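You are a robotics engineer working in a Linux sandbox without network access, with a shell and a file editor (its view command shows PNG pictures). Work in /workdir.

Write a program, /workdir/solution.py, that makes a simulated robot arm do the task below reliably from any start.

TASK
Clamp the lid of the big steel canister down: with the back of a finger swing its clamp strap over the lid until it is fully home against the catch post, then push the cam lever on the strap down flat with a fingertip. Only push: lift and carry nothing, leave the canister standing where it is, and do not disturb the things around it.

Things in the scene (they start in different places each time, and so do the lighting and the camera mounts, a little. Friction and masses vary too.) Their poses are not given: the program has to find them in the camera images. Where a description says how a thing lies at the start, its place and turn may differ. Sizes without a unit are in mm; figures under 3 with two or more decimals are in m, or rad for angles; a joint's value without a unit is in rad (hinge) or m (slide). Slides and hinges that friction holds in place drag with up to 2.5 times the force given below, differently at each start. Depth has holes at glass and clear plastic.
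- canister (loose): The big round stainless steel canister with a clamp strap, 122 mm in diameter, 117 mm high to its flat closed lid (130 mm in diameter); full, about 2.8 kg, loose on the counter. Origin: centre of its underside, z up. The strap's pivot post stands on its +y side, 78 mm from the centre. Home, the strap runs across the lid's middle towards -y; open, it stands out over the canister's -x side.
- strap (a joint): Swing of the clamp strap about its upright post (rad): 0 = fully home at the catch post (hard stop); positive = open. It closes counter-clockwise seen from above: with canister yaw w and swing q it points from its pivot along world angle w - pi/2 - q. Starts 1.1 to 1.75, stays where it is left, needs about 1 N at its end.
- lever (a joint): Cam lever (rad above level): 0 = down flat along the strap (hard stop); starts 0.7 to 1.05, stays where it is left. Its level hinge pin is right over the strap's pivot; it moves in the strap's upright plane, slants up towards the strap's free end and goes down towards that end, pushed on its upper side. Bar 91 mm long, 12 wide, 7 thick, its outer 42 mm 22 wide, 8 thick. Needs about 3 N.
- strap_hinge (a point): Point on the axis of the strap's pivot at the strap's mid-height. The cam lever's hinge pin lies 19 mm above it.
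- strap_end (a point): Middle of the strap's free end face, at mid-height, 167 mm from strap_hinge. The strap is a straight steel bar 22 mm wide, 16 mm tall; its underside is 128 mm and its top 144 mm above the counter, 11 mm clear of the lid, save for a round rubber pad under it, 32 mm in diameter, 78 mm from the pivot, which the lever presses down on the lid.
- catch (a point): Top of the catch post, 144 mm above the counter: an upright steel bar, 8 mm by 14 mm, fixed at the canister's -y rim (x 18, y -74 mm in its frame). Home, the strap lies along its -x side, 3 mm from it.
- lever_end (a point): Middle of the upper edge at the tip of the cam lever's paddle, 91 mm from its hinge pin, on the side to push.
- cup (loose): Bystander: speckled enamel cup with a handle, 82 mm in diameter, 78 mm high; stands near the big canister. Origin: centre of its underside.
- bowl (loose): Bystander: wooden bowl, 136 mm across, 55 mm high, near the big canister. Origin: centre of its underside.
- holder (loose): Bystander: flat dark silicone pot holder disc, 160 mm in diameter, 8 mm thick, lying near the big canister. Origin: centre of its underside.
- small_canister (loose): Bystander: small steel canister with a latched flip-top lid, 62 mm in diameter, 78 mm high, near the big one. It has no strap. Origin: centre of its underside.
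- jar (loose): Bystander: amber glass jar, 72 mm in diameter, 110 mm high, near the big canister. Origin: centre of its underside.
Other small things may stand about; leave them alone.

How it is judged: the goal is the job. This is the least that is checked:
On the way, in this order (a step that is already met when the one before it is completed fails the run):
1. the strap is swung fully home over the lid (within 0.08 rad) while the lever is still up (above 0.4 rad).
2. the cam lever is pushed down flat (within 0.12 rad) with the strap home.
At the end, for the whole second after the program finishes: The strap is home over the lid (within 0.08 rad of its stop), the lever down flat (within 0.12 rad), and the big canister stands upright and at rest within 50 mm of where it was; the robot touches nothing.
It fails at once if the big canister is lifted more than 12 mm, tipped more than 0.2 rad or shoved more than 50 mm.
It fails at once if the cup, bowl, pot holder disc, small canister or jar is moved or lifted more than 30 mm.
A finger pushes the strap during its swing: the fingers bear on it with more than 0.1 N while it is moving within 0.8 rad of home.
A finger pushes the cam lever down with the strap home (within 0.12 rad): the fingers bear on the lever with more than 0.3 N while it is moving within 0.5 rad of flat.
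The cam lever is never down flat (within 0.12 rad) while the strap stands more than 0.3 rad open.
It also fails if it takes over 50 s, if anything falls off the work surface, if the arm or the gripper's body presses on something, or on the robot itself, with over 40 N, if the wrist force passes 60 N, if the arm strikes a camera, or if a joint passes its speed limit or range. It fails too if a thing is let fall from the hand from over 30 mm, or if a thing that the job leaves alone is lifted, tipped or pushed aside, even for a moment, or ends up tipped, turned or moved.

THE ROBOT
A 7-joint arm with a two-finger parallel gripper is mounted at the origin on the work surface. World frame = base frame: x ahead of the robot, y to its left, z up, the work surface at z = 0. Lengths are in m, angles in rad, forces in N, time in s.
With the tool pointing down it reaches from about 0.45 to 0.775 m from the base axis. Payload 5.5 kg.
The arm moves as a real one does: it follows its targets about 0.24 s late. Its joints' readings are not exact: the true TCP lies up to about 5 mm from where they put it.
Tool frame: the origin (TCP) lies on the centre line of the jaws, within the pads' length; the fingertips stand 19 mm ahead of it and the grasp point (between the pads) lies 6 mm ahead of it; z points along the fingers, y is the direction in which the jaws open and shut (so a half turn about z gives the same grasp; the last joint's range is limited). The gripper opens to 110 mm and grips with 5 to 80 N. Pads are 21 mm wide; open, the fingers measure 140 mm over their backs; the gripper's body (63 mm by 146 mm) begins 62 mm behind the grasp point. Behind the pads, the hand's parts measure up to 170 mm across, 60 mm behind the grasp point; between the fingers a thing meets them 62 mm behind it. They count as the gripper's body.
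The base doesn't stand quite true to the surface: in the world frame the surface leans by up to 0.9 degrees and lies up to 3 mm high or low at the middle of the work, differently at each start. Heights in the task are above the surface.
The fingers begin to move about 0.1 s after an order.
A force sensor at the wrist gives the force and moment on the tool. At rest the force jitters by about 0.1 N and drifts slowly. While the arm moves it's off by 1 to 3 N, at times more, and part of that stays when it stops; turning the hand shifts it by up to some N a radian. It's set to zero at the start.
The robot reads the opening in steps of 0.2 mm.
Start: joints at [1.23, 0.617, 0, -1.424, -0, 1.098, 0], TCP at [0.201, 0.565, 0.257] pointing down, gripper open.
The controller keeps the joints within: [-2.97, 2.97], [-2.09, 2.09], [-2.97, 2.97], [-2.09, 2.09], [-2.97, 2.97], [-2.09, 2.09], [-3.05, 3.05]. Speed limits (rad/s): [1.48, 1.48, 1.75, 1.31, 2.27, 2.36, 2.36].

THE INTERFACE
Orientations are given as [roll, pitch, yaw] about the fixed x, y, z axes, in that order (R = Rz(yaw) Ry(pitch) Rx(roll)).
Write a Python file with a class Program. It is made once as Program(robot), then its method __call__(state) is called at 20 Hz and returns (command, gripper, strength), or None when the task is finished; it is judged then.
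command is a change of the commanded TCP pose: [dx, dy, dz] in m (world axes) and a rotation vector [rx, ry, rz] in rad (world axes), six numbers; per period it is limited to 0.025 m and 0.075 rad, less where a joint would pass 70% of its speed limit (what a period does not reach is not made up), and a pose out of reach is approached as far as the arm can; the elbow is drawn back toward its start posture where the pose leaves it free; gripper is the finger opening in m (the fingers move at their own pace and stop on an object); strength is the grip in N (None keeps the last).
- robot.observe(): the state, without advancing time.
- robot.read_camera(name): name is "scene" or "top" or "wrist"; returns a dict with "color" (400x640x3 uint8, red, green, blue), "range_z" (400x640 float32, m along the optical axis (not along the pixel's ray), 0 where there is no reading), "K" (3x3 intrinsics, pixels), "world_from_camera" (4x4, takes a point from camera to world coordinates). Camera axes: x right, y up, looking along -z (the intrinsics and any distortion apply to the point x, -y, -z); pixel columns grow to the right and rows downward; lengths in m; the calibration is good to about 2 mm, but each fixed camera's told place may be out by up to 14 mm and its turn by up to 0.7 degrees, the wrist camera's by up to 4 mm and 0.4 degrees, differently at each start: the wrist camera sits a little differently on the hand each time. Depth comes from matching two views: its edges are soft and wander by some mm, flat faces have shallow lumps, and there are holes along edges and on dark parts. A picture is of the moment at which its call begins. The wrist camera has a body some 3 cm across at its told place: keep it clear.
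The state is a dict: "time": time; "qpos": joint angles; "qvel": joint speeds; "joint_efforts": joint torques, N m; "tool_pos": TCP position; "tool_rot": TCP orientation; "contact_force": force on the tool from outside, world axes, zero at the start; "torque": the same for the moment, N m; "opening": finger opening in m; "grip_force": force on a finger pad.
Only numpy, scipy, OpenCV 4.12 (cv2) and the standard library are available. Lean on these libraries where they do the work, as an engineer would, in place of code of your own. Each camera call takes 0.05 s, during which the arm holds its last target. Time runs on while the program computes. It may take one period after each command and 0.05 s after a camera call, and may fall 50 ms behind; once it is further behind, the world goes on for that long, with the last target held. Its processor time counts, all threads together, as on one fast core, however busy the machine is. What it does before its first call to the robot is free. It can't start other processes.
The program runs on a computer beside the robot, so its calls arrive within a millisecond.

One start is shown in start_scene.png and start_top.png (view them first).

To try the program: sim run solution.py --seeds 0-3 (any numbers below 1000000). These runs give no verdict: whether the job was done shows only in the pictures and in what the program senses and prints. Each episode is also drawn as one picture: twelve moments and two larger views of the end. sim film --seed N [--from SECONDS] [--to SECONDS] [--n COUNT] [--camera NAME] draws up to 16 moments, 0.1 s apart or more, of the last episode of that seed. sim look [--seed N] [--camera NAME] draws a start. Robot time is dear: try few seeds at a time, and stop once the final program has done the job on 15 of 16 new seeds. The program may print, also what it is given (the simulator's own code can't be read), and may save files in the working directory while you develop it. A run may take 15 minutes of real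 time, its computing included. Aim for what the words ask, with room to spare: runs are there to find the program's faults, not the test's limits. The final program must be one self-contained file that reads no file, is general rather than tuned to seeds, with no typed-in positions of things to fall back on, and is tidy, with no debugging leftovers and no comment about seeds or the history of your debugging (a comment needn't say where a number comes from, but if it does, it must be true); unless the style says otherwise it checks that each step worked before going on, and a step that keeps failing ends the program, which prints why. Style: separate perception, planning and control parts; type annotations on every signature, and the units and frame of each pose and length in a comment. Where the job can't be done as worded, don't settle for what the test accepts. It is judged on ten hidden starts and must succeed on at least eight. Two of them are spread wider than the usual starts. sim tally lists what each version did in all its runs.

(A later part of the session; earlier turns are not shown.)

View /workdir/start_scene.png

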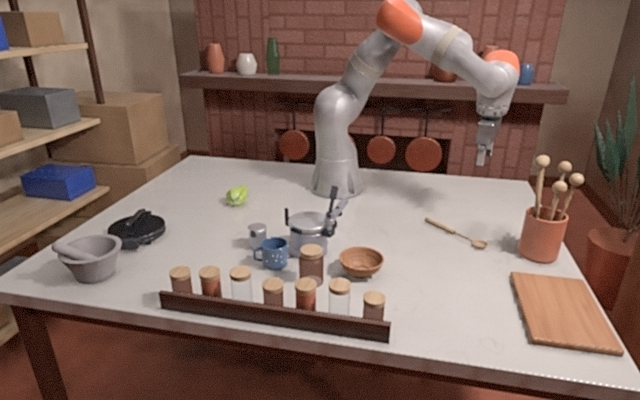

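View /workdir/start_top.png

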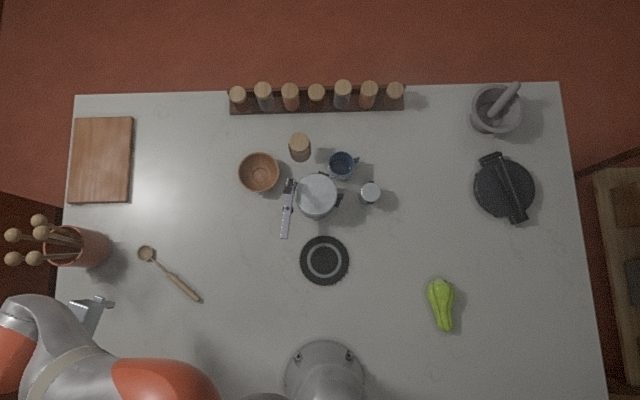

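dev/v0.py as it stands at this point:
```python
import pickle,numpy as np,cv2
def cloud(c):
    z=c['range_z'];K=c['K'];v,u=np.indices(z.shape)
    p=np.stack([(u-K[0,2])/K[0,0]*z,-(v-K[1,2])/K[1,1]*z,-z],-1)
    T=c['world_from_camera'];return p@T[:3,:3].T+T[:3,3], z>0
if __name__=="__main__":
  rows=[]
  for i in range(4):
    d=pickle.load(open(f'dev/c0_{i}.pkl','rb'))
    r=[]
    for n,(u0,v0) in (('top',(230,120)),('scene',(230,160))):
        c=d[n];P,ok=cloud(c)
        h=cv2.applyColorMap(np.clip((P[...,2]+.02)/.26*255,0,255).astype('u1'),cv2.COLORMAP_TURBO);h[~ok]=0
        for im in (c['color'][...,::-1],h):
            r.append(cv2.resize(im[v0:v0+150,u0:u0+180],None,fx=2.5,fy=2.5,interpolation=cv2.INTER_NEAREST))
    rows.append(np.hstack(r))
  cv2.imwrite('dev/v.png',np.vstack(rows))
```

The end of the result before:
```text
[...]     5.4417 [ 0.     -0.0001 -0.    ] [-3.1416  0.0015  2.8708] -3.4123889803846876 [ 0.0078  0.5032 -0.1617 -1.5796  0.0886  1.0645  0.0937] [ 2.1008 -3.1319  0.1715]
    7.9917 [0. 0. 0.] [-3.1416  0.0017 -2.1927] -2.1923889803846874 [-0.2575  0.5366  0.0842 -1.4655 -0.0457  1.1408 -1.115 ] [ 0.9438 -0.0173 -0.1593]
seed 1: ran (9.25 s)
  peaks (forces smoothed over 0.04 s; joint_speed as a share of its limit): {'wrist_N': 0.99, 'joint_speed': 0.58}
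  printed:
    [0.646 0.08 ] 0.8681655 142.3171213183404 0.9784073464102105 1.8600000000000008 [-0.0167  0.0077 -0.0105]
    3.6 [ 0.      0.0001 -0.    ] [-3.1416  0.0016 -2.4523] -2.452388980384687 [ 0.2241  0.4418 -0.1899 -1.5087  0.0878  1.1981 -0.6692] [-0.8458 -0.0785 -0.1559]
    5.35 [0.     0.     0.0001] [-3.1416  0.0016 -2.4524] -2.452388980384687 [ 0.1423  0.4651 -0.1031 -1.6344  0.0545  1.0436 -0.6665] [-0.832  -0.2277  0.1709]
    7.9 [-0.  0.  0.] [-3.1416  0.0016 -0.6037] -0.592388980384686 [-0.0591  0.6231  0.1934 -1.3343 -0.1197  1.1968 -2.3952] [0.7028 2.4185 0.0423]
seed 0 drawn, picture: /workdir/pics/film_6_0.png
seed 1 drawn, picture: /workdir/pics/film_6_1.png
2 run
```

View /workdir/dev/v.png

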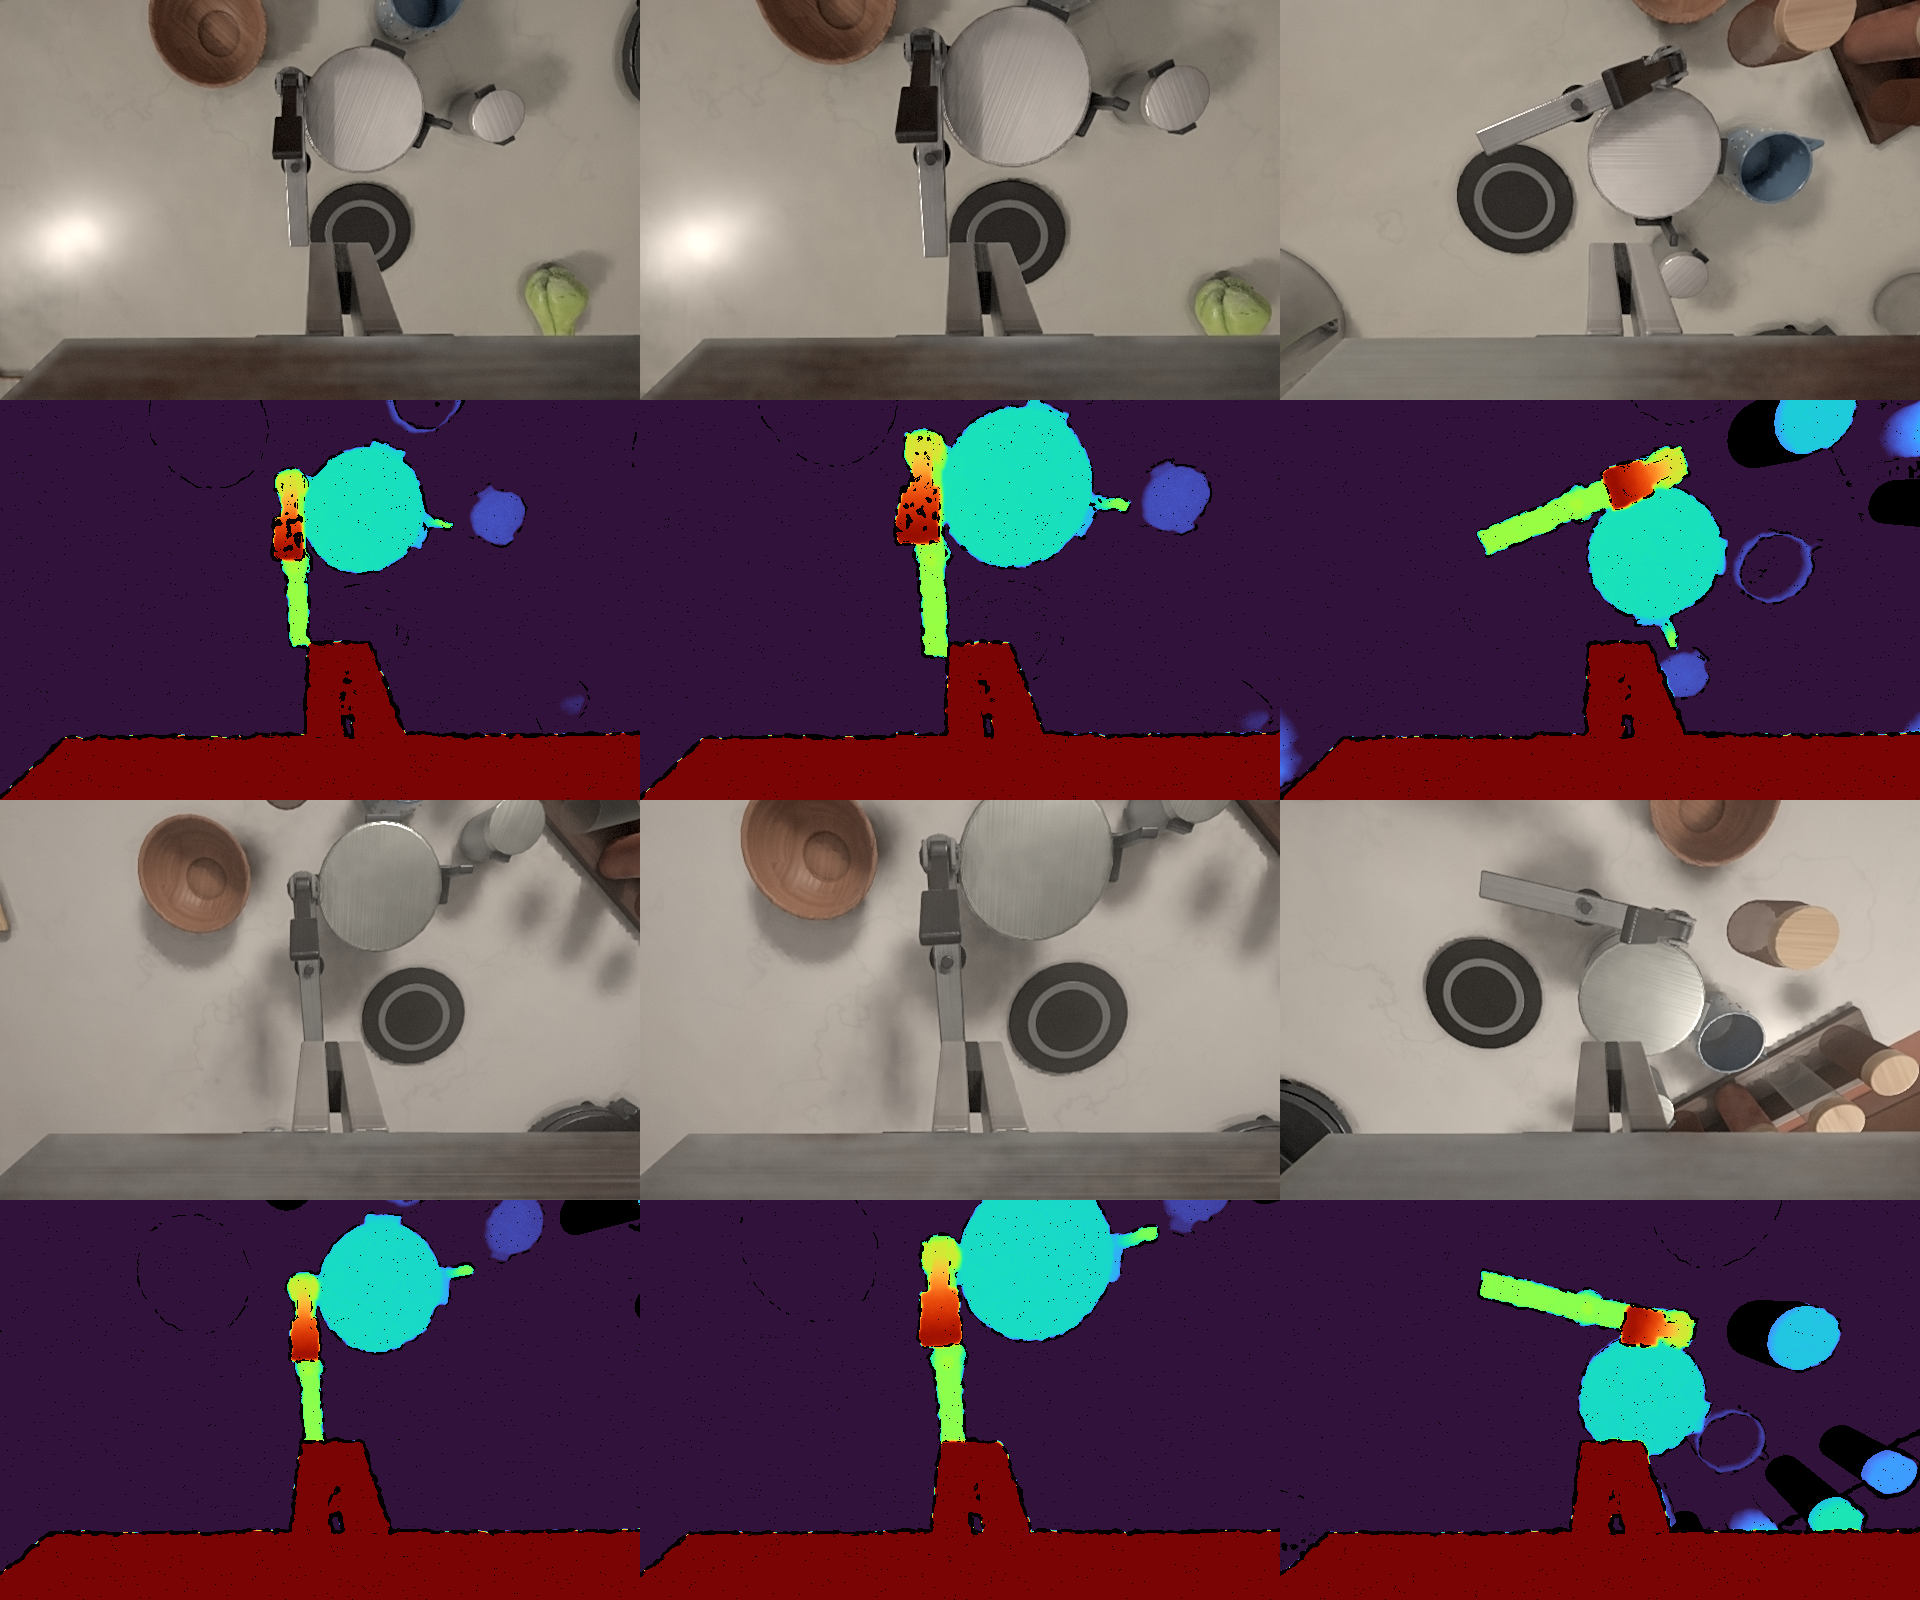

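```bash
cd /workdir; cat > dev/v2.py <<'E'
import pickle,numpy as np,cv2,sys
from v0 import cloud
from scipy.spatial.transform import Rotation as Rot
try:
    import matplotlib; print('mpl')
except Exception as e: print(e)
def scat(a,b,col,ra,rb,sc):
    im=np.full((int((rb[1]-rb[0])*sc),int((ra[1]-ra[0])*sc),3),255,'u1')
    for x in np.arange(np.ceil(ra[0]/10)*10,ra[1],10): cv2.line(im,(int((x-ra[0])*sc),0),(int((x-ra[0])*sc),9999),(120,120,120) if x%50==0 else (225,225,225))
    for y in np.arange(np.ceil(rb[0]/10)*10,rb[1],10): cv2.line(im,(0,int((rb[1]-y)*sc)),(9999,int((rb[1]-y)*sc)),(120,120,120) if y%50==0 else (225,225,225))
    u=((a-ra[0])*sc).astype(int);v=((rb[1]-b)*sc).astype(int);m=(u>=0)&(v>=0)&(u<im.shape[1]-1)&(v<im.shape[0]-1)
    for du in (0,1):
        for dv in (0,1): im[v[m]+dv,u[m]+du]=col[m] if np.ndim(col)>1 else col
    return im
def cm(x): return cv2.applyColorMap(np.clip(x*255,0,255).astype('u1')[:,None],cv2.COLORMAP_TURBO)[:,0]
if __name__=='__main__':
  rows=[]
  for i in range(2):
    d=pickle.load(open(f'dev/c1_{i}.pkl','rb'));r=[]
    for k in (0,2):
        c=d['w'][k];st=d['ws'][k];P,ok=cloud(c);P=P[ok]
        Q=(P-st['tool_pos'])@Rot.from_euler('xyz',st['tool_rot']).as_matrix()*1000
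        Q=Q[Q[:,2]<40]
        print(st['opening'])
        r.append(scat(Q[:,1],-Q[:,2],cm((Q[:,0]+35)/50),(-80,80),(-30,80),4))
        r.append(scat(Q[:,0],-Q[:,2],cm((Q[:,1]+80)/160),(-40,30),(-30,80),4))
    rows.append(np.hstack(r))
  for i in range(2):
    d=pickle.load(open(f'dev/c1_{i}.pkl','rb'));r=[]
    c0,w,q=d['coarse'];th=w-np.pi/2-q;pv=c0+.078*np.array([-np.sin(w),np.cos(w)])
    c=d['w'][2];P,ok=cloud(c);P=P[ok]
    a=(P[:,:2]-pv)@[np.cos(th),np.sin(th)]*1000;b=(P[:,:2]-pv)@[-np.sin(th),np.cos(th)]*1000;z=P[:,2]*1000
    m=(z>100)&(z<245)
    r.append(scat(a[m],b[m],cm((z[m]-100)/140),(-50,180),(-20,20+90),4))
    m&=abs(b)<15
    r.append(scat(a[m],z[m],(0,0,0),(-50,180),(110,240),4))
    rows.append(np.hstack(r))
    L=d['log']
    t=np.array([s['time'] for s in L]);p=np.array([s['tool_pos'] for s in L])
    for s in L[:75:3]: print(round(s['time'],2),s.get('cmd',np.zeros(4)).round(4),s['tool_pos'].round(4),s['contact_force'].round(2))
  cv2.imwrite('dev/v.png',np.vstack(rows))
E
python3 dev/v2.py
```

View /workdir/dev/v.png

```text
No module named 'matplotlib'
0.11042400000000001
0.000516
0.11042400000000001
0.000516
0.0 [0. 0. 0. 0.] [0.2005 0.5655 0.2565] [0. 0. 0.]
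0.34 [ 0.2036  0.5603  0.2571 -1.9241] [0.2007 0.5652 0.2565] [-0.42  0.46  0.09]
0.49 [ 0.2123  0.5453  0.2589 -1.9596] [0.2028 0.5614 0.2569] [-0.46  1.13 -0.19]
0.64 [ 0.2259  0.5219  0.2616 -2.0155] [0.2094 0.5505 0.2583] [-0.7   1.65  0.08]
0.79 [ 0.2438  0.491   0.2652 -2.0888] [0.2207 0.5315 0.2606] [-0.78  1.27 -0.63]
0.94 [ 0.2653  0.4539  0.2695 -2.177 ] [0.2367 0.5049 0.2638] [-0.56 -0.09 -0.72]
1.09 [ 0.2897  0.4118  0.2744 -2.2771] [0.2567 0.4715 0.2678] [-0.03  0.6  -0.12]
1.24 [ 0.3164  0.3658  0.2798 -2.3865] [0.2801 0.4325 0.2725] [-0.21  0.94 -0.27]
1.39 [ 0.3447  0.3171  0.2854 -2.5023] [0.3059 0.389  0.2775] [ 0.8   0.87 -0.5 ]
1.54 [ 0.3739  0.2669  0.2913 -2.6218] [0.3335 0.3421 0.2829] [ 0.77  0.56 -0.24]
1.69 [ 0.4033  0.2162  0.2972 -2.7423] [0.3622 0.2933 0.2885] [ 1.48 -1.09 -0.64]
1.84 [ 0.4322  0.1664  0.303  -2.8609] [0.3913 0.2435 0.2942] [ 2.02 -1.08 -0.37]
1.99 [ 0.46    0.1184  0.3086 -2.9749] [0.4201 0.1939 0.3   ] [ 2.24 -1.07  0.01]
2.14 [ 0.486   0.0736  0.3138 -3.0814] [0.448  0.1456 0.3055] [ 1.46 -1.04 -0.02]
2.29 [ 0.5096  0.033   0.3185 -3.1779] [0.4744 0.0995 0.311 ] [ 3.04 -1.83  0.38]
2.44 [ 5.3000e-01 -2.1000e-03  3.2260e-01 -3.2614e+00] [0.4986 0.057  0.316 ] [ 2.59 -1.89 -0.9 ]
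2.59 [ 0.5465 -0.0306  0.3259 -3.3293] [0.52   0.0192 0.3204] [ 1.94 -3.28  0.04]
2.74 [ 0.5586 -0.0514  0.3283 -3.3786] [ 0.5379 -0.0128  0.3241] [ 3.09 -2.56 -1.06]
2.89 [ 0.5654 -0.0632  0.3297 -3.4068] [ 0.5517 -0.0376  0.3269] [ 2.85 -4.49  0.42]
3.04 [0. 0. 0. 0.] [ 0.5606 -0.054   0.3287] [ 2.86 -3.85  0.53]
3.19 [0. 0. 0. 0.] [ 0.5647 -0.0617  0.3295] [ 2.56 -3.92  0.02]
3.34 [0. 0. 0. 0.] [ 0.5661 -0.0644  0.3298] [ 2.33 -3.39 -0.13]
3.49 [0. 0. 0. 0.] [ 0.5666 -0.0652  0.3299] [ 2.08 -2.94 -0.03]
3.64 [0. 0. 0. 0.] [ 0.5667 -0.0655  0.3299] [ 2.06 -3.08 -0.2 ]
3.84 [ 0.5663 -0.0654  0.3283 -3.4124] [ 0.5668 -0.0656  0.3299] [ 2.08 -3.08 -0.05]
0.0 [0. 0. 0. 0.] [0.2005 0.5655 0.2565] [0. 0. 0.]
0.25 [ 0.2034  0.5612  0.2571 -1.9161] [0.2007 0.5653 0.2565] [-0.17  0.36 -0.33]
0.4 [ 0.2116  0.5489  0.2588 -1.9289] [0.2027 0.5621 0.2569] [-0.3   0.64  0.08]
0.55 [ 0.2246  0.5297  0.2616 -1.949 ] [0.2089 0.5532 0.2583] [-0.27  1.44  0.29]
0.7 [ 0.2416  0.5043  0.2652 -1.9754] [0.2196 0.5376 0.2606] [-0.35  0.68 -0.89]
0.85 [ 0.262   0.4739  0.2695 -2.0072] [0.2347 0.5157 0.2637] [-0.89  0.35 -0.33]
1.0 [ 0.2852  0.4394  0.2744 -2.0433] [0.2535 0.4884 0.2677] [-0.46  0.2   0.69]
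1.15 [ 0.3105  0.4017  0.2798 -2.0827] [0.2755 0.4564 0.2723] [-1.35 -0.1  -1.19]
1.3 [ 0.3373  0.3617  0.2854 -2.1244] [0.2998 0.4207 0.2774] [-0.82  0.29  1.2 ]
1.45 [ 0.365   0.3205  0.2913 -2.1675] [0.3259 0.3823 0.2829] [ 0.69  0.88 -0.52]
1.6 [ 0.3929  0.2789  0.2972 -2.2109] [0.3531 0.3422 0.2885] [-1.06  1.37 -0.99]
1.75 [ 0.4203  0.238   0.303  -2.2536] [0.3807 0.3013 0.2943] [-0.87  0.21 -0.56]
1.9 [ 0.4467  0.1987  0.3086 -2.2947] [0.408  0.2605 0.3   ] [-0.1   0.11  0.9 ]
2.05 [ 0.4714  0.1619  0.3138 -2.3331] [0.4346 0.2208 0.3056] [-0.55 -0.16  0.23]
2.2 [ 0.4937  0.1286  0.3185 -2.3679] [0.4597 0.183  0.311 ] [ 0.32  0.25 -1.  ]
2.35 [ 0.5131  0.0998  0.3226 -2.398 ] [0.4828 0.1482 0.316 ] [-0.31 -0.23  0.47]
2.5 [ 0.5288  0.0764  0.3259 -2.4224] [0.5032 0.1171 0.3203] [ 0.04 -0.22  0.1 ]
2.65 [ 0.5402  0.0594  0.3283 -2.4402] [0.5203 0.0911 0.324 ] [-0.14 -0.6   0.71]
2.8 [ 0.5467  0.0497  0.3297 -2.4504] [0.5334 0.0708 0.3269] [-0.53 -1.06  0.8 ]
2.95 [0. 0. 0. 0.] [0.542  0.0573 0.3287] [-1.   -1.18  0.25]
3.1 [0. 0. 0. 0.] [0.5461 0.0509 0.3296] [-0.83 -0.61  0.  ]
3.25 [0. 0. 0. 0.] [0.5475 0.0487 0.3299] [-0.51 -0.17 -0.23]
3.4 [0. 0. 0. 0.] [0.5479 0.0481 0.33  ] [-0.92 -0.23  0.22]
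3.55 [0. 0. 0. 0.] [0.548  0.0478 0.33  ] [-0.77 -0.    0.02]
3.75 [ 0.5476  0.0474  0.3283 -2.4524] [0.548  0.0477 0.33  ] [-0.66 -0.05  0.05]
```

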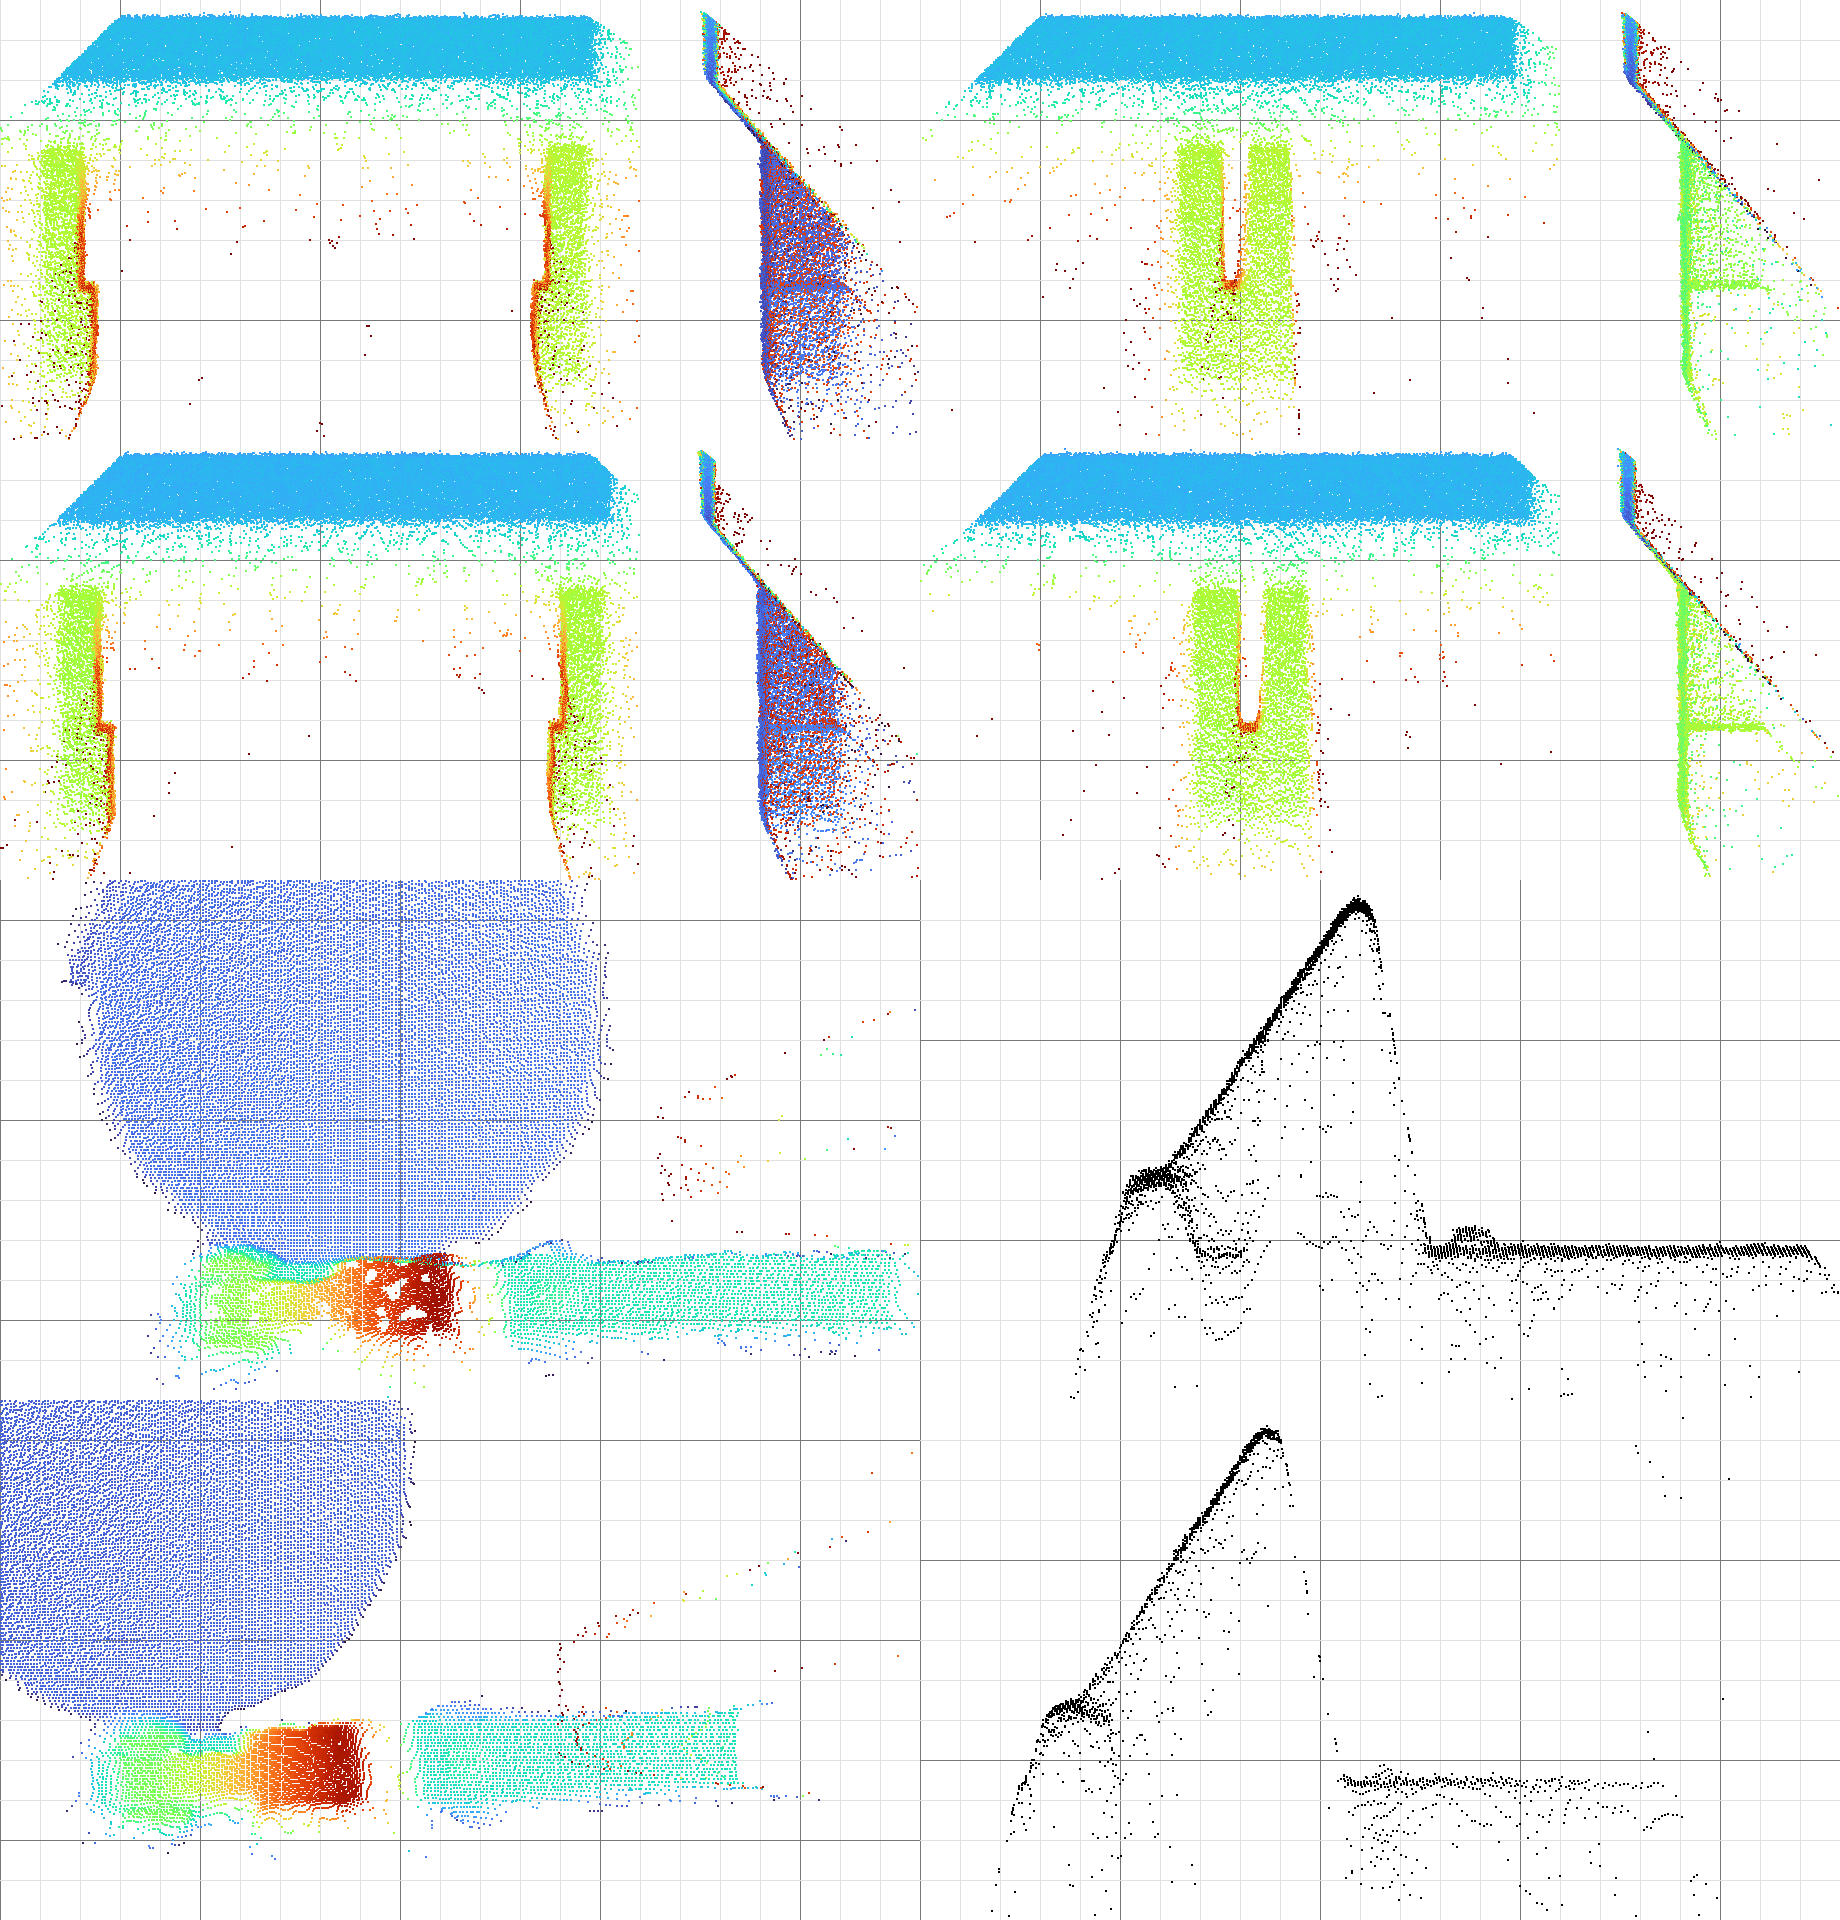

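```bash
cd /workdir; cat > solution.py <<'E'
"""Clamp the big canister's lid: swing the strap home, then push the cam lever flat.

Lengths are in m, angles in rad, forces in N and times in s. Frames:
  world    the robot's base frame.
  counter  z = 0 on the work surface, z along its normal, x and y next to the world's.
  strap    origin on the counter under the strap's pivot, x along the strap, z up;
           its +y side leads while the strap closes.
  tool     origin at the TCP, z along the fingers, y along the jaws' travel.
"""
from __future__ import annotations

from dataclasses import dataclass
from typing import Any, Callable, Generator

import cv2
import numpy as np
from scipy.optimize import brentq, least_squares
from scipy.spatial.transform import Rotation
from scipy.special import expit

Array = np.ndarray

# The canister (m; heights above the counter).
LID_RADIUS = 0.065
LID_HEIGHT = 0.117
PIVOT_OFFSET = 0.078                        # lid centre to the strap's pivot
STRAP_LENGTH = 0.167
STRAP_HALF_WIDTH = 0.011
STRAP_TOP = 0.144                           # the catch post's top is level with it
CATCH_CENTRE = np.array([0.018, -0.074])    # canister frame
CATCH_HALF_SIZE = np.array([0.004, 0.007])  # canister frame
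PIN_HEIGHT = 0.155                          # the lever's hinge pin
LEVER_HALF_THICKNESS = 0.004

# The robot (m).
FINGERTIP = 0.019                           # ahead of the TCP
FINGER_THICKNESS = 0.015                    # along tool y
FINGER_HALF_WIDTH = 0.0105                  # along tool x
FULL_OPENING = 0.110
SHOULDER = np.array([0.0, 0.0, 0.360])      # world
WRIST_TO_TCP = 0.265
PERIOD = 0.05                               # s


class TaskError(Exception):
    """A step cannot be done; the message says why."""


def heading(angle: float) -> Array:
    """Unit vector in the xy plane at `angle` (rad) from x."""
    return np.array([np.cos(angle), np.sin(angle)])


def turned(xy: Array, angle: float) -> Array:
    """Points (..., 2) expressed in axes that are turned by `angle` (rad)."""
    cos, sin = np.cos(angle), np.sin(angle)
    return xy @ np.array([[cos, -sin], [sin, cos]])


# ------------------------------------------------------------------ perception

@dataclass(frozen=True)
class Canister:
    """The canister as one picture shows it."""

    world_from_counter: Array   # 4x4, m
    centre: Array               # xy of the lid's centre, m, counter frame
    yaw: float                  # rad, counter frame
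    swing: float                # rad, strap from home
    lever: float | None = None  # rad above level; None if it was not measured

    @property
    def pivot(self) -> Array:
        """xy of the strap's pivot (m, counter frame)."""
        return self.centre + PIVOT_OFFSET * heading(self.yaw + np.pi / 2)

    def strap_heading(self, swing: float) -> float:
        """Direction from the pivot along the strap (rad, counter frame) at `swing`."""
        return self.yaw - np.pi / 2 - swing

    def world_point(self, swing: float, point: tuple[float, float, float]) -> Array:
        """World position (m) of `point` (m, strap frame) with the strap at `swing`."""
        xy = self.pivot + turned(np.array(point[:2]), -self.strap_heading(swing))
        return (self.world_from_counter @ np.array([*xy, point[2], 1.0]))[:3]


@dataclass(frozen=True)
class Cloud:
    """A depth picture as points."""

    world_from_counter: Array   # 4x4, m
    points: Array               # Nx3, m, counter frame
    eye: Array                  # the camera's place, m, counter frame

    def lowered(self, drop: float) -> Cloud:
        """The same points in a counter frame that lies `drop` (m) higher."""
        frame = self.world_from_counter.copy()
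        frame[:3, 3] += drop * frame[:3, 2]
        shift = np.array([0.0, 0.0, drop])
        return Cloud(frame, self.points - shift, self.eye - shift)

    def level_evidence(self, height: float) -> tuple[Array, Array]:
        """Where the rays cross the level `height` (m): those that end on it, and those
        that pass through it (both Nx2, m, counter frame). Hidden places are in neither."""
        points = self.points[self.points[:, 2] < height + 0.003]
        share = (height - self.eye[2]) / (points[:, 2] - self.eye[2])
        crossing = self.eye[:2] + share[:, None] * (points[:, :2] - self.eye[:2])
        below = height - points[:, 2]
        return crossing[below < 0.003], crossing[below > 0.006]


class Raster:
    """A grid over the part of the counter that the arm can reach."""

    CELL = 0.004    # m
    SPAN = 1.0      # m to each side of the base

    def __init__(self, xy: Array) -> None:
        """Mark the cells that hold one of the points `xy` (Nx2, m, counter frame)."""
        size = round(2 * self.SPAN / self.CELL)
        self.cells = np.zeros((size, size), np.float32)
        self.cells[self._index(xy)] = 1.0

    def _index(self, xy: Array) -> tuple[Array, Array]:
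        index = np.clip(((xy + self.SPAN) / self.CELL).astype(int), 0, len(self.cells) - 1)
        return index[..., 0], index[..., 1]

    def share_marked(self, xy: Array) -> Array:
        """For sets of points (..., N, 2; m, counter frame), the share on marked cells."""
        return self.cells[self._index(xy)].mean(axis=-1)

    def best_disc(self, radius: float) -> tuple[Array, float]:
        """Centre (m, counter frame) and score (1 is perfect) of the best free-standing disc."""
        half = int(1.4 * radius / self.CELL)
        distance = np.hypot(*np.mgrid[-half:half + 1, -half:half + 1]) * self.CELL
        disc = distance < 0.95 * radius
        ring = (distance > 1.1 * radius) & (distance < 1.35 * radius)
        score = cv2.filter2D(self.cells, -1, disc / disc.sum() - ring / ring.sum())
        best = np.array(np.unravel_index(score.argmax(), score.shape))
        return (best + 0.5) * self.CELL - self.SPAN, float(score.max())


def read_cloud(picture: dict[str, Array]) -> Cloud:
    """Turn a camera's depth into points near the counter, and fit the counter's plane."""
    depth, intrinsics, pose = picture["range_z"], picture["K"], picture["world_from_camera"]
    rows, columns = np.nonzero(depth)
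    rays = np.column_stack([(columns - intrinsics[0, 2]) / intrinsics[0, 0],
                            (intrinsics[1, 2] - rows) / intrinsics[1, 1],
                            -np.ones(len(rows))])
    points = (rays * depth[rows, columns, None]) @ pose[:3, :3].T + pose[:3, 3]
    reach = np.hypot(points[:, 0], points[:, 1])
    points = points[(reach > 0.2) & (reach < 0.95) & (points[:, 2] > -0.05) & (points[:, 2] < 0.27)]

    sample = points[::7]
    design = np.column_stack([sample[:, :2], np.ones(len(sample))])
    plane = np.zeros(3)
    for band in (0.04, 0.02, 0.01, 0.005, 0.004):
        flat = np.abs(sample[:, 2] - design @ plane) < band
        if flat.sum() < 500:
            raise TaskError("the counter is not in the picture")
        plane = np.linalg.lstsq(design[flat], sample[flat, 2], rcond=None)[0]
    frame = np.eye(4)
    frame[:3, :3] = Rotation.from_rotvec([plane[1], -plane[0], 0.0]).as_matrix()
    frame[2, 3] = plane[2]
    return Cloud(frame, (points - frame[:3, 3]) @ frame[:3, :3],
                 (pose[:3, 3] - frame[:3, 3]) @ frame[:3, :3])


def search_canister(cloud: Cloud) -> Canister:
    """Find the lid as a disc at its height, then try every yaw and swing for the strap."""
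    xy, height = cloud.points[:, :2], cloud.points[:, 2]
    centre, score = Raster(xy[np.abs(height - LID_HEIGHT) < 0.012]).best_disc(LID_RADIUS)
    if score < 0.4:
        raise TaskError("the canister's lid is not in the picture")

    yaws, swings = (grid.ravel() for grid in np.meshgrid(np.arange(-np.pi, np.pi, 0.04),
                                                         np.arange(-0.08, 1.95, 0.04)))
    pivots = centre + PIVOT_OFFSET * heading(yaws + np.pi / 2).T
    along = heading(yaws - np.pi / 2 - swings).T
    across = heading(yaws - swings).T

    def stretch(start: float, end: float) -> Array:
        """Points on each tried strap, `start` to `end` (m) from its pivot."""
        x, y = (grid.reshape(-1, 1) for grid in np.meshgrid(np.arange(start, end, 0.005),
                                                            [-0.007, 0.0, 0.007]))
        return pivots[:, None] + x * along[:, None] + y * across[:, None]

    strap_level = Raster(xy[(height > 0.128) & (height < 0.156)])
    lever_level = Raster(xy[height > 0.150])
    bare_strap = strap_level.share_marked(stretch(0.100, STRAP_LENGTH))
    past_the_end = strap_level.share_marked(stretch(STRAP_LENGTH + 0.004, STRAP_LENGTH + 0.025))
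    lever_root = lever_level.share_marked(stretch(-0.005, 0.040))
    best = np.argmax(bare_strap + 0.6 * lever_root - 0.4 * past_the_end)
    if bare_strap[best] < 0.35:
        raise TaskError("the strap is not in the picture")
    return Canister(cloud.world_from_counter, centre, float(yaws[best]), float(swings[best]))


def box_distance(xy: Array, centre: Array, half_size: Array) -> Array:
    """How far (m) points lie outside an axis-aligned rectangle; negative inside."""
    return (np.abs(xy - centre) - half_size).max(axis=1)


def lid_distance(canister: Canister, xy: Array) -> Array:
    """How far (m) points (counter frame) lie outside the lid."""
    return np.linalg.norm(xy - canister.centre, axis=1) - LID_RADIUS


def strap_distance(canister: Canister, xy: Array) -> Array:
    """How far (m) points (counter frame) lie outside the tops of the strap and catch post."""
    strap = box_distance(turned(xy - canister.pivot, canister.strap_heading(canister.swing)),
                         np.array([STRAP_LENGTH / 2, 0.0]),
                         np.array([STRAP_LENGTH / 2, STRAP_HALF_WIDTH]))
    catch = box_distance(turned(xy - canister.centre, canister.yaw), CATCH_CENTRE, CATCH_HALF_SIZE)
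    return np.minimum(strap, catch)


def fit_outlines(cloud: Cloud, guess: Canister) -> Canister:
    """Refine `guess` so that rays end inside the lid's and strap's outlines and pass outside."""
    faces = []
    for distance, height in ((lid_distance, LID_HEIGHT), (strap_distance, STRAP_TOP)):
        on, through = (xy[np.abs(distance(guess, xy)) < 0.012] for xy in cloud.level_evidence(height))
        faces.append((distance, np.vstack([on, through]), np.repeat([1.0, -1.0], [len(on), len(through)])))

    def canister(values: Array) -> Canister:
        return Canister(cloud.world_from_counter, values[:2], float(values[2]), float(values[3]))

    def misfit(values: Array, blur: float) -> Array:
        return np.concatenate([expit(side * distance(canister(values), xy) / blur)
                               for distance, xy, side in faces])

    values = np.array([*guess.centre, guess.yaw, guess.swing])
    for blur in (0.002, 0.001):     # m
        values = least_squares(misfit, values, args=(blur,), x_scale=[0.001, 0.001, 0.01, 0.01],
                               ftol=1e-4, max_nfev=20).x
    if np.mean(misfit(values, 0.001) > 0.9) > 0.05:
        raise TaskError("the lid and strap do not match the picture")
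    return canister(values)


def measure_lever(cloud: Cloud, canister: Canister) -> float | None:
    """The lever's angle (rad above level) from the points on its upper side."""
    along, across = turned(cloud.points[:, :2] - canister.pivot, canister.strap_heading(canister.swing)).T
    rise = cloud.points[:, 2] - PIN_HEIGHT
    radius = np.hypot(along, rise)
    half_width = np.where(radius > 0.052, 0.008, 0.004)
    upper = (np.abs(across) < half_width) & (radius > 0.035) & (radius < 0.086) & (rise > -0.003)
    if upper.sum() < 30:
        return None
    angles = np.arctan2(rise[upper], along[upper]) - np.arcsin(LEVER_HALF_THICKNESS / radius[upper])
    return float(np.median(angles))


def measure_canister(picture: dict[str, Array]) -> Canister:
    """Measure the canister, strap and lever in a close picture from the wrist camera."""
    cloud = read_cloud(picture)
    guess = search_canister(cloud)
    heights = cloud.points[lid_distance(guess, cloud.points[:, :2]) < -0.01, 2]
    cloud = cloud.lowered(np.median(heights[np.abs(heights - LID_HEIGHT) < 0.012]) - LID_HEIGHT)
    fit = fit_outlines(cloud, guess)
    return Canister(fit.world_from_counter, fit.centre, fit.yaw, fit.swing, measure_lever(cloud, fit))


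# -------------------------------------------------------------------- planning

WRIST_REACH = (0.435, 0.800)    # m from the shoulder; keeps the elbow off its limit and unstretched
MAX_LEAN = 0.45                 # rad
MAX_TWIST = 2.85                # rad of the last joint, to each side
CLEAR_HEIGHT = 0.290            # m, fingertips above the counter; well over the raised lever

SWING_OPENING = 0.030           # m; sets the hand and its camera off to the side of the lever
SWING_RADIUS = 0.148            # m from the pivot to the middle of the finger's back
SWING_HEIGHT = 0.130            # m, fingertips above the counter; midway between lid and strap top
PRESS_RADIUS = 0.075            # m from the pin to the fingertip's edge with the lever flat
PRESS_SLIP = 0.005              # m/rad; slipping toward the pin, friction steadies the canister


@dataclass(frozen=True)
class Pose:
    """A pose of the hand, which points down but for a lean in the arm's upright plane."""

    tcp: Array      # m, world
    yaw: float      # rad, world heading of tool x, not wrapped
    lean: float     # rad; positive takes the wrist away from the base

    @property
    def azimuth(self) -> float:
        """World heading (rad) from the base to the TCP."""
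        return float(np.arctan2(self.tcp[1], self.tcp[0]))

    @property
    def rotation(self) -> Rotation:
        """World from tool."""
        lean = Rotation.from_rotvec([*(self.lean * heading(self.azimuth + np.pi / 2)), 0.0])
        return lean * Rotation.from_euler("xyz", [np.pi, 0.0, self.yaw])

    def blend(self, goal: Pose, share: float) -> Pose:
        """The pose `share` (0 to 1) of the way to `goal`, going round the base."""
        start, end = (np.array([np.hypot(*pose.tcp[:2]), pose.azimuth, pose.tcp[2], pose.yaw, pose.lean])
                      for pose in (self, goal))
        radius, azimuth, z, yaw, lean = start + share * (end - start)
        return Pose(np.array([*(radius * heading(azimuth)), z]), yaw, lean)


Path = Callable[[float], Pose]


def place_hand(target: Array, yaw: float, tool_point: tuple[float, float, float]) -> Pose:
    """Put `tool_point` (m, tool frame) on `target` (m, world), with tool x as near `yaw`
    (rad, world) as the last joint allows and the least lean that the arm's reach needs."""
    untwisted = np.arctan2(target[1], target[0]) - np.pi
    twist = (yaw - untwisted + 2.0) % (2 * np.pi) - 2.0     # closing the strap adds twist
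    yaw = untwisted + np.clip(twist, -MAX_TWIST, MAX_TWIST)

    def leaning(lean: float) -> Pose:
        return Pose(target - Pose(target, yaw, lean).rotation.apply(tool_point), yaw, lean)

    def wrist_reach(lean: float) -> float:
        pose = leaning(lean)
        return float(np.linalg.norm(pose.tcp - pose.rotation.apply([0.0, 0.0, WRIST_TO_TCP]) - SHOULDER))

    upright = wrist_reach(0.0)
    wanted = float(np.clip(upright, *WRIST_REACH))
    if wanted == upright:
        return leaning(0.0)
    most = MAX_LEAN * np.sign(wanted - upright)
    if (wrist_reach(most) - wanted) * most < 0:
        raise TaskError("the canister is out of the arm's reach")
    return leaning(brentq(lambda lean: wrist_reach(lean) - wanted, 0.0, most, xtol=1e-4))


def view_pose(canister: Canister) -> Pose:
    """From here the wrist camera, on the hand's -x side, sees the lid and the whole strap."""
    openness = float(np.clip(canister.swing / 1.5, 0.0, 1.0))
    spot = np.array([0.140, 0.0, CLEAR_HEIGHT]) + openness * np.array([-0.045, 0.025, 0.020])
    return place_hand(canister.world_point(canister.swing, tuple(spot)),
                      canister.strap_heading(canister.swing), (0.0, 0.0, FINGERTIP))


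def swing_pose(canister: Canister, swing: float, height: float = SWING_HEIGHT) -> Pose:
    """The back of a finger on the trailing side of the strap at `swing` (rad), its tip
    `height` (m) above the counter."""
    side = canister.world_point(swing, (SWING_RADIUS, -STRAP_HALF_WIDTH, height))
    finger_back = (0.0, -SWING_OPENING / 2 - FINGER_THICKNESS, FINGERTIP)
    return place_hand(side, canister.strap_heading(swing), finger_back)


def press_pose(canister: Canister, lever: float, lift: float = 0.0) -> Pose:
    """The shut fingertips' front edge `lift` (m) above the paddle at `lever` (rad)."""
    along, rise = turned(np.array([PRESS_RADIUS + PRESS_SLIP * lever, LEVER_HALF_THICKNESS]), -lever)
    paddle = canister.world_point(canister.swing, (along, 0.0, PIN_HEIGHT + rise + lift))
    return place_hand(paddle, canister.strap_heading(canister.swing), (FINGER_HALF_WIDTH, 0.0, FINGERTIP))


# --------------------------------------------------------------------- control

Motion = Generator[Array, None, Any]    # yields one change of the commanded pose per period


class Arm:
    """Follows paths, and watches the wrist force on the way."""

    SPEED = 0.25        # m/s, mean
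    TURN_RATE = 0.9     # rad/s, mean

    def __init__(self, state: dict[str, Any]) -> None:
        self.state = state
        self.opening = FULL_OPENING     # m, commanded
        self.pose = Pose(np.array(state["tool_pos"]), float(state["tool_rot"][2]), 0.0)
        self._take_measured_pose()

    def _take_measured_pose(self) -> None:
        """At rest and touching nothing, the commanded pose is the measured one."""
        self._tcp = np.array(self.state["tool_pos"])                        # m, world
        self._rotation = Rotation.from_euler("xyz", self.state["tool_rot"])  # world from tool

    @property
    def force(self) -> Array:
        """Force on the tool (N, world), with the sensor's offset."""
        return np.array(self.state["contact_force"])

    def _step(self, pose: Pose) -> Array:
        """The command (m and rad, world) that makes `pose` the target."""
        rotation = pose.rotation
        command = np.concatenate([pose.tcp - self._tcp, (rotation * self._rotation.inv()).as_rotvec()])
        self.pose, self._tcp, self._rotation = pose, pose.tcp, rotation
        return command

    def hold(self, duration: float) -> Motion:
        """Keep the target for `duration` (s)."""
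        for _ in range(round(duration / PERIOD)):
            yield np.zeros(6)

    def follow(self, path: Path, start: float, end: float, duration: float,
               force_limit: float = np.inf) -> Motion:
        """Ease along `path` from `start` to `end` in `duration` (s). Returns where on the
        path it stopped: early, if the force changes by more than `force_limit` (N)."""
        bias = self.force
        for time in np.linspace(0.0, 1.0, max(round(duration / PERIOD), 2) + 1)[1:]:
            place = start + (end - start) * time * time * (3.0 - 2.0 * time)
            yield self._step(path(place))
            if np.linalg.norm(self.force - bias) > force_limit:
                return place
        return end

    def move(self, goal: Pose, speed: float = SPEED, force_limit: float = np.inf) -> Motion:
        """Go to `goal` at a mean `speed` (m/s); if something is in the way, go back and fail."""
        start = self.pose
        duration = max(np.linalg.norm(goal.tcp - start.tcp) / speed,
                       abs(goal.yaw - start.yaw) / self.TURN_RATE,
                       3 * abs(goal.lean - start.lean) / self.TURN_RATE, 0.4)

        def path(share: float) -> Pose:
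            return start.blend(goal, share)

        reached = yield from self.follow(path, 0.0, 1.0, duration, force_limit)
        if reached < 1.0:
            yield from self.follow(path, reached, 0.0, duration * reached)
            raise TaskError("the hand met something on its way")

    def settle(self) -> Motion:
        """Come to rest in free space, and make up what the joints' speed limits left out."""
        for _ in range(3):
            yield from self.hold(0.4)
            for _ in range(20):
                if np.abs(self.state["qvel"]).max() < 0.006:
                    break
                yield np.zeros(6)
            self._take_measured_pose()
            if (np.linalg.norm(self.pose.tcp - self._tcp) < 0.002
                    and (self.pose.rotation * self._rotation.inv()).magnitude() < 0.01):
                return
            for _ in range(8):
                command = self._step(self.pose)
                yield command
                break
        raise TaskError("the arm does not reach its target")

    def creep(self, path: Path, start: float, end: float, rate: float, rise: float) -> Motion:
        """Push along `path` from `start` toward `end` at `rate` (per s) until the resisting
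        force rises by `rise` (N) over the running drag. Returns whether it met such a stop."""
        direction = path(end).tcp - path(start).tcp
        direction /= np.linalg.norm(direction)
        resistance: list[float] = []
        for place in np.linspace(start, end, round(abs(end - start) / rate / PERIOD) + 1)[1:]:
            yield self._step(path(place))
            resistance.append(-float(self.force @ direction))
            if len(resistance) > 10 and resistance[-1] > np.median(resistance[-25:-4]) + rise:
                return True
        return False


# ------------------------------------------------------------------------ task

STRAP_HOME = 0.04       # rad; measured swing that counts as home
LEVER_FLAT = 0.06       # rad; measured lever angle that counts as flat
LEVER_HIGHEST = 1.05    # rad
ATTEMPTS = 3
LAST_PUSH_TIME = 37.0   # s; a push begun later might not end within the time limit


class Program:
    """Looks, pushes and looks again, first for the strap and then for the lever."""

    def __init__(self, robot: Any) -> None:
        self.robot = robot
        self.arm = Arm(robot.observe())
        self.script = self.run()

    def __call__(self, state: dict[str, Any]) -> tuple[Array, float, float] | None:
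        self.arm.state = state
        command = next(self.script, None)
        return None if command is None else (command, self.arm.opening, 40.0)

    def run(self) -> Motion:
        """The whole job; says how it ended."""
        try:
            canister = yield from self.see("top", lambda picture: search_canister(read_cloud(picture)))
            canister = yield from self.inspect(canister)
            canister = yield from self.repeat(self.swing_strap, self.strap_is_home, canister,
                                              "the strap does not go home")
            canister = yield from self.repeat(self.press_lever, self.lever_is_flat, canister,
                                              "the lever is not seen to go flat")
            canister = yield from self.repeat(self.swing_strap, self.strap_is_home, canister,
                                              "the strap does not stay home")
            print(f"Clamped: strap at {canister.swing:.3f} rad, lever at {canister.lever} rad.")
        except TaskError as error:
            print(f"Stopped: {error}.")
            yield from self.arm.hold(0.5)

    @staticmethod
    def strap_is_home(canister: Canister) -> bool:
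        return canister.swing < STRAP_HOME

    @staticmethod
    def lever_is_flat(canister: Canister) -> bool:
        return canister.lever is not None and canister.lever < LEVER_FLAT

    def repeat(self, push: Callable[[Canister], Motion], done: Callable[[Canister], bool],
               canister: Canister, failure: str) -> Motion:
        """Push and look again until `done`. Returns the canister as last seen."""
        attempts = 0
        while not done(canister):
            if attempts == ATTEMPTS or self.arm.state["time"] > LAST_PUSH_TIME:
                raise TaskError(f"{failure} (pushes made: {attempts})")
            attempts += 1
            expected = yield from push(canister)
            canister = yield from self.inspect(expected)
        return canister

    def see(self, camera: str, measure: Callable[[dict[str, Array]], Canister]) -> Motion:
        """Returns the canister as `measure` finds it in a picture; tries a few pictures."""
        for attempt in range(1, ATTEMPTS + 1):
            try:
                return measure(self.robot.read_camera(camera))
            except TaskError as error:
                if attempt == ATTEMPTS:
                    raise TaskError(f"{camera} camera: {error}") from error
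            yield from self.arm.hold(0.1)

    def inspect(self, expected: Canister) -> Motion:
        """Go above the canister. Returns it as the wrist camera measures it."""
        yield from self.arm.move(view_pose(expected), force_limit=20.0)
        yield from self.arm.settle()
        return (yield from self.see("wrist", measure_canister))

    def swing_strap(self, canister: Canister) -> Motion:
        """Sweep the strap to its stop with the back of a finger. Returns the expected result."""
        arm = self.arm

        def arc(swing: float) -> Pose:
            return swing_pose(canister, swing)

        behind, near_home, past_home = max(canister.swing, 0.05) + 0.11, 0.10, -0.05    # rad
        arm.opening = SWING_OPENING
        yield from arm.move(swing_pose(canister, behind, CLEAR_HEIGHT), force_limit=20.0)
        yield from arm.settle()
        yield from arm.move(arc(behind), speed=0.10, force_limit=8.0)
        yield from arm.hold(0.3)
        reached = yield from arm.follow(arc, behind, near_home, 0.5 + (behind - near_home) / 0.45, 14.0)
        if reached == near_home:
            yield from arm.creep(arc, near_home, past_home, rate=0.04, rise=2.5)
            reached = 0.0
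        yield from arm.move(arc(reached + 0.12))
        yield from arm.move(swing_pose(canister, reached + 0.12, CLEAR_HEIGHT), speed=0.15)
        return Canister(canister.world_from_counter, canister.centre, canister.yaw, reached)

    def press_lever(self, canister: Canister) -> Motion:
        """Take the lever down to its stop with the fingertips. Returns the expected result."""
        arm = self.arm

        def arc(lever: float) -> Pose:
            return press_pose(canister, lever)

        lever = LEVER_HIGHEST if canister.lever is None else canister.lever
        above, near_flat, past_flat = max(lever, 0.15) + 0.15, 0.16, -0.12      # rad
        arm.opening = 0.0
        yield from arm.move(press_pose(canister, above, lift=0.05), force_limit=20.0)
        yield from arm.settle()
        yield from arm.move(arc(above), speed=0.07, force_limit=8.0)
        reached = yield from arm.follow(arc, above, near_flat, 0.5 + (above - near_flat) / 0.4, 25.0)
        if reached == near_flat:
            yield from arm.creep(arc, near_flat, past_flat, rate=0.06, rise=6.0)
            reached = 0.0
        yield from arm.move(press_pose(canister, reached, lift=CLEAR_HEIGHT - PIN_HEIGHT), speed=0.15)
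        return canister
E
cat > dev/tp.py <<'E'
import sys,pickle,time,glob; sys.path.insert(0,'/workdir')
from solution import *
np.set_printoptions(precision=4,suppress=True)
def sh(c,t): print(c.world_point(0,(.078,0,.117)),'piv',c.world_point(0,(0,0,.117)),f'w {c.yaw:.3f} q {c.swing:.3f} th {c.yaw-c.swing:.3f} a',c.lever,f'{time.time()-t:.2f}s')
for f in sorted(glob.glob('dev/c0_*.pkl')):
    t=time.time(); sh(search_canister(read_cloud(pickle.load(open(f,'rb'))['top'])),t)
for f in sorted(glob.glob('dev/c1_*.pkl')):
    d=pickle.load(open(f,'rb')); print(f); t=time.time(); sh(search_canister(read_cloud(d['top'])),t)
    for c in d['w'][1:]:
        t=time.time()
        try: sh(measure_canister(c),t)
        except TaskError as e: print(e)
E
python3 dev/tp.py
```

```text
[0.6052 0.0285 0.1229] piv [0.6454 0.0953 0.1241] w -0.542 q 1.440 th -1.982 a None 0.15s
[0.6438 0.0771 0.0965] piv [0.6012 0.1424 0.0977] w 0.578 q 1.440 th -0.862 a None 0.12s
[ 0.6263 -0.1192  0.1141] piv [ 0.6742 -0.0576  0.1145] w -0.662 q 1.200 th -1.862 a None 0.12s
[ 0.6084 -0.0496  0.1242] piv [0.6039 0.0283 0.1239] w 0.058 q 1.640 th -1.582 a None 0.12s
dev/c1_0.pkl
[ 0.6263 -0.1192  0.114 ] piv [ 0.6691 -0.054   0.1146] w -0.582 q 1.280 th -1.862 a None 0.11s
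[ 0.617  -0.118   0.1187] piv [ 0.6643 -0.056   0.1199] w -0.652 q 1.154 th -1.806 a 0.9209265765971754 0.45s
[ 0.6163 -0.1193  0.1187] piv [ 0.6632 -0.0569  0.1199] w -0.645 q 1.168 th -1.813 a 0.9334694744765792 0.47s
[ 0.6177 -0.1216  0.1187] piv [ 0.6659 -0.0602  0.1193] w -0.666 q 1.152 th -1.818 a 0.9114045880061952 0.48s
dev/c1_1.pkl
[0.6439 0.0771 0.0963] piv [0.6066 0.1456 0.0975] w 0.498 q 1.360 th -0.862 a None 0.11s
[0.6482 0.0608 0.1159] piv [0.6    0.1222 0.1169] w 0.665 q 1.488 th -0.823 a 0.9519653355288986 0.38s
[0.6495 0.0612 0.1159] piv [0.6015 0.1227 0.1169] w 0.662 q 1.476 th -0.814 a 0.9310022175155078 0.68s
[0.6516 0.055  0.1159] piv [0.6038 0.1167 0.1165] w 0.658 q 1.480 th -0.821 a 0.9453658626578383 0.39s
```

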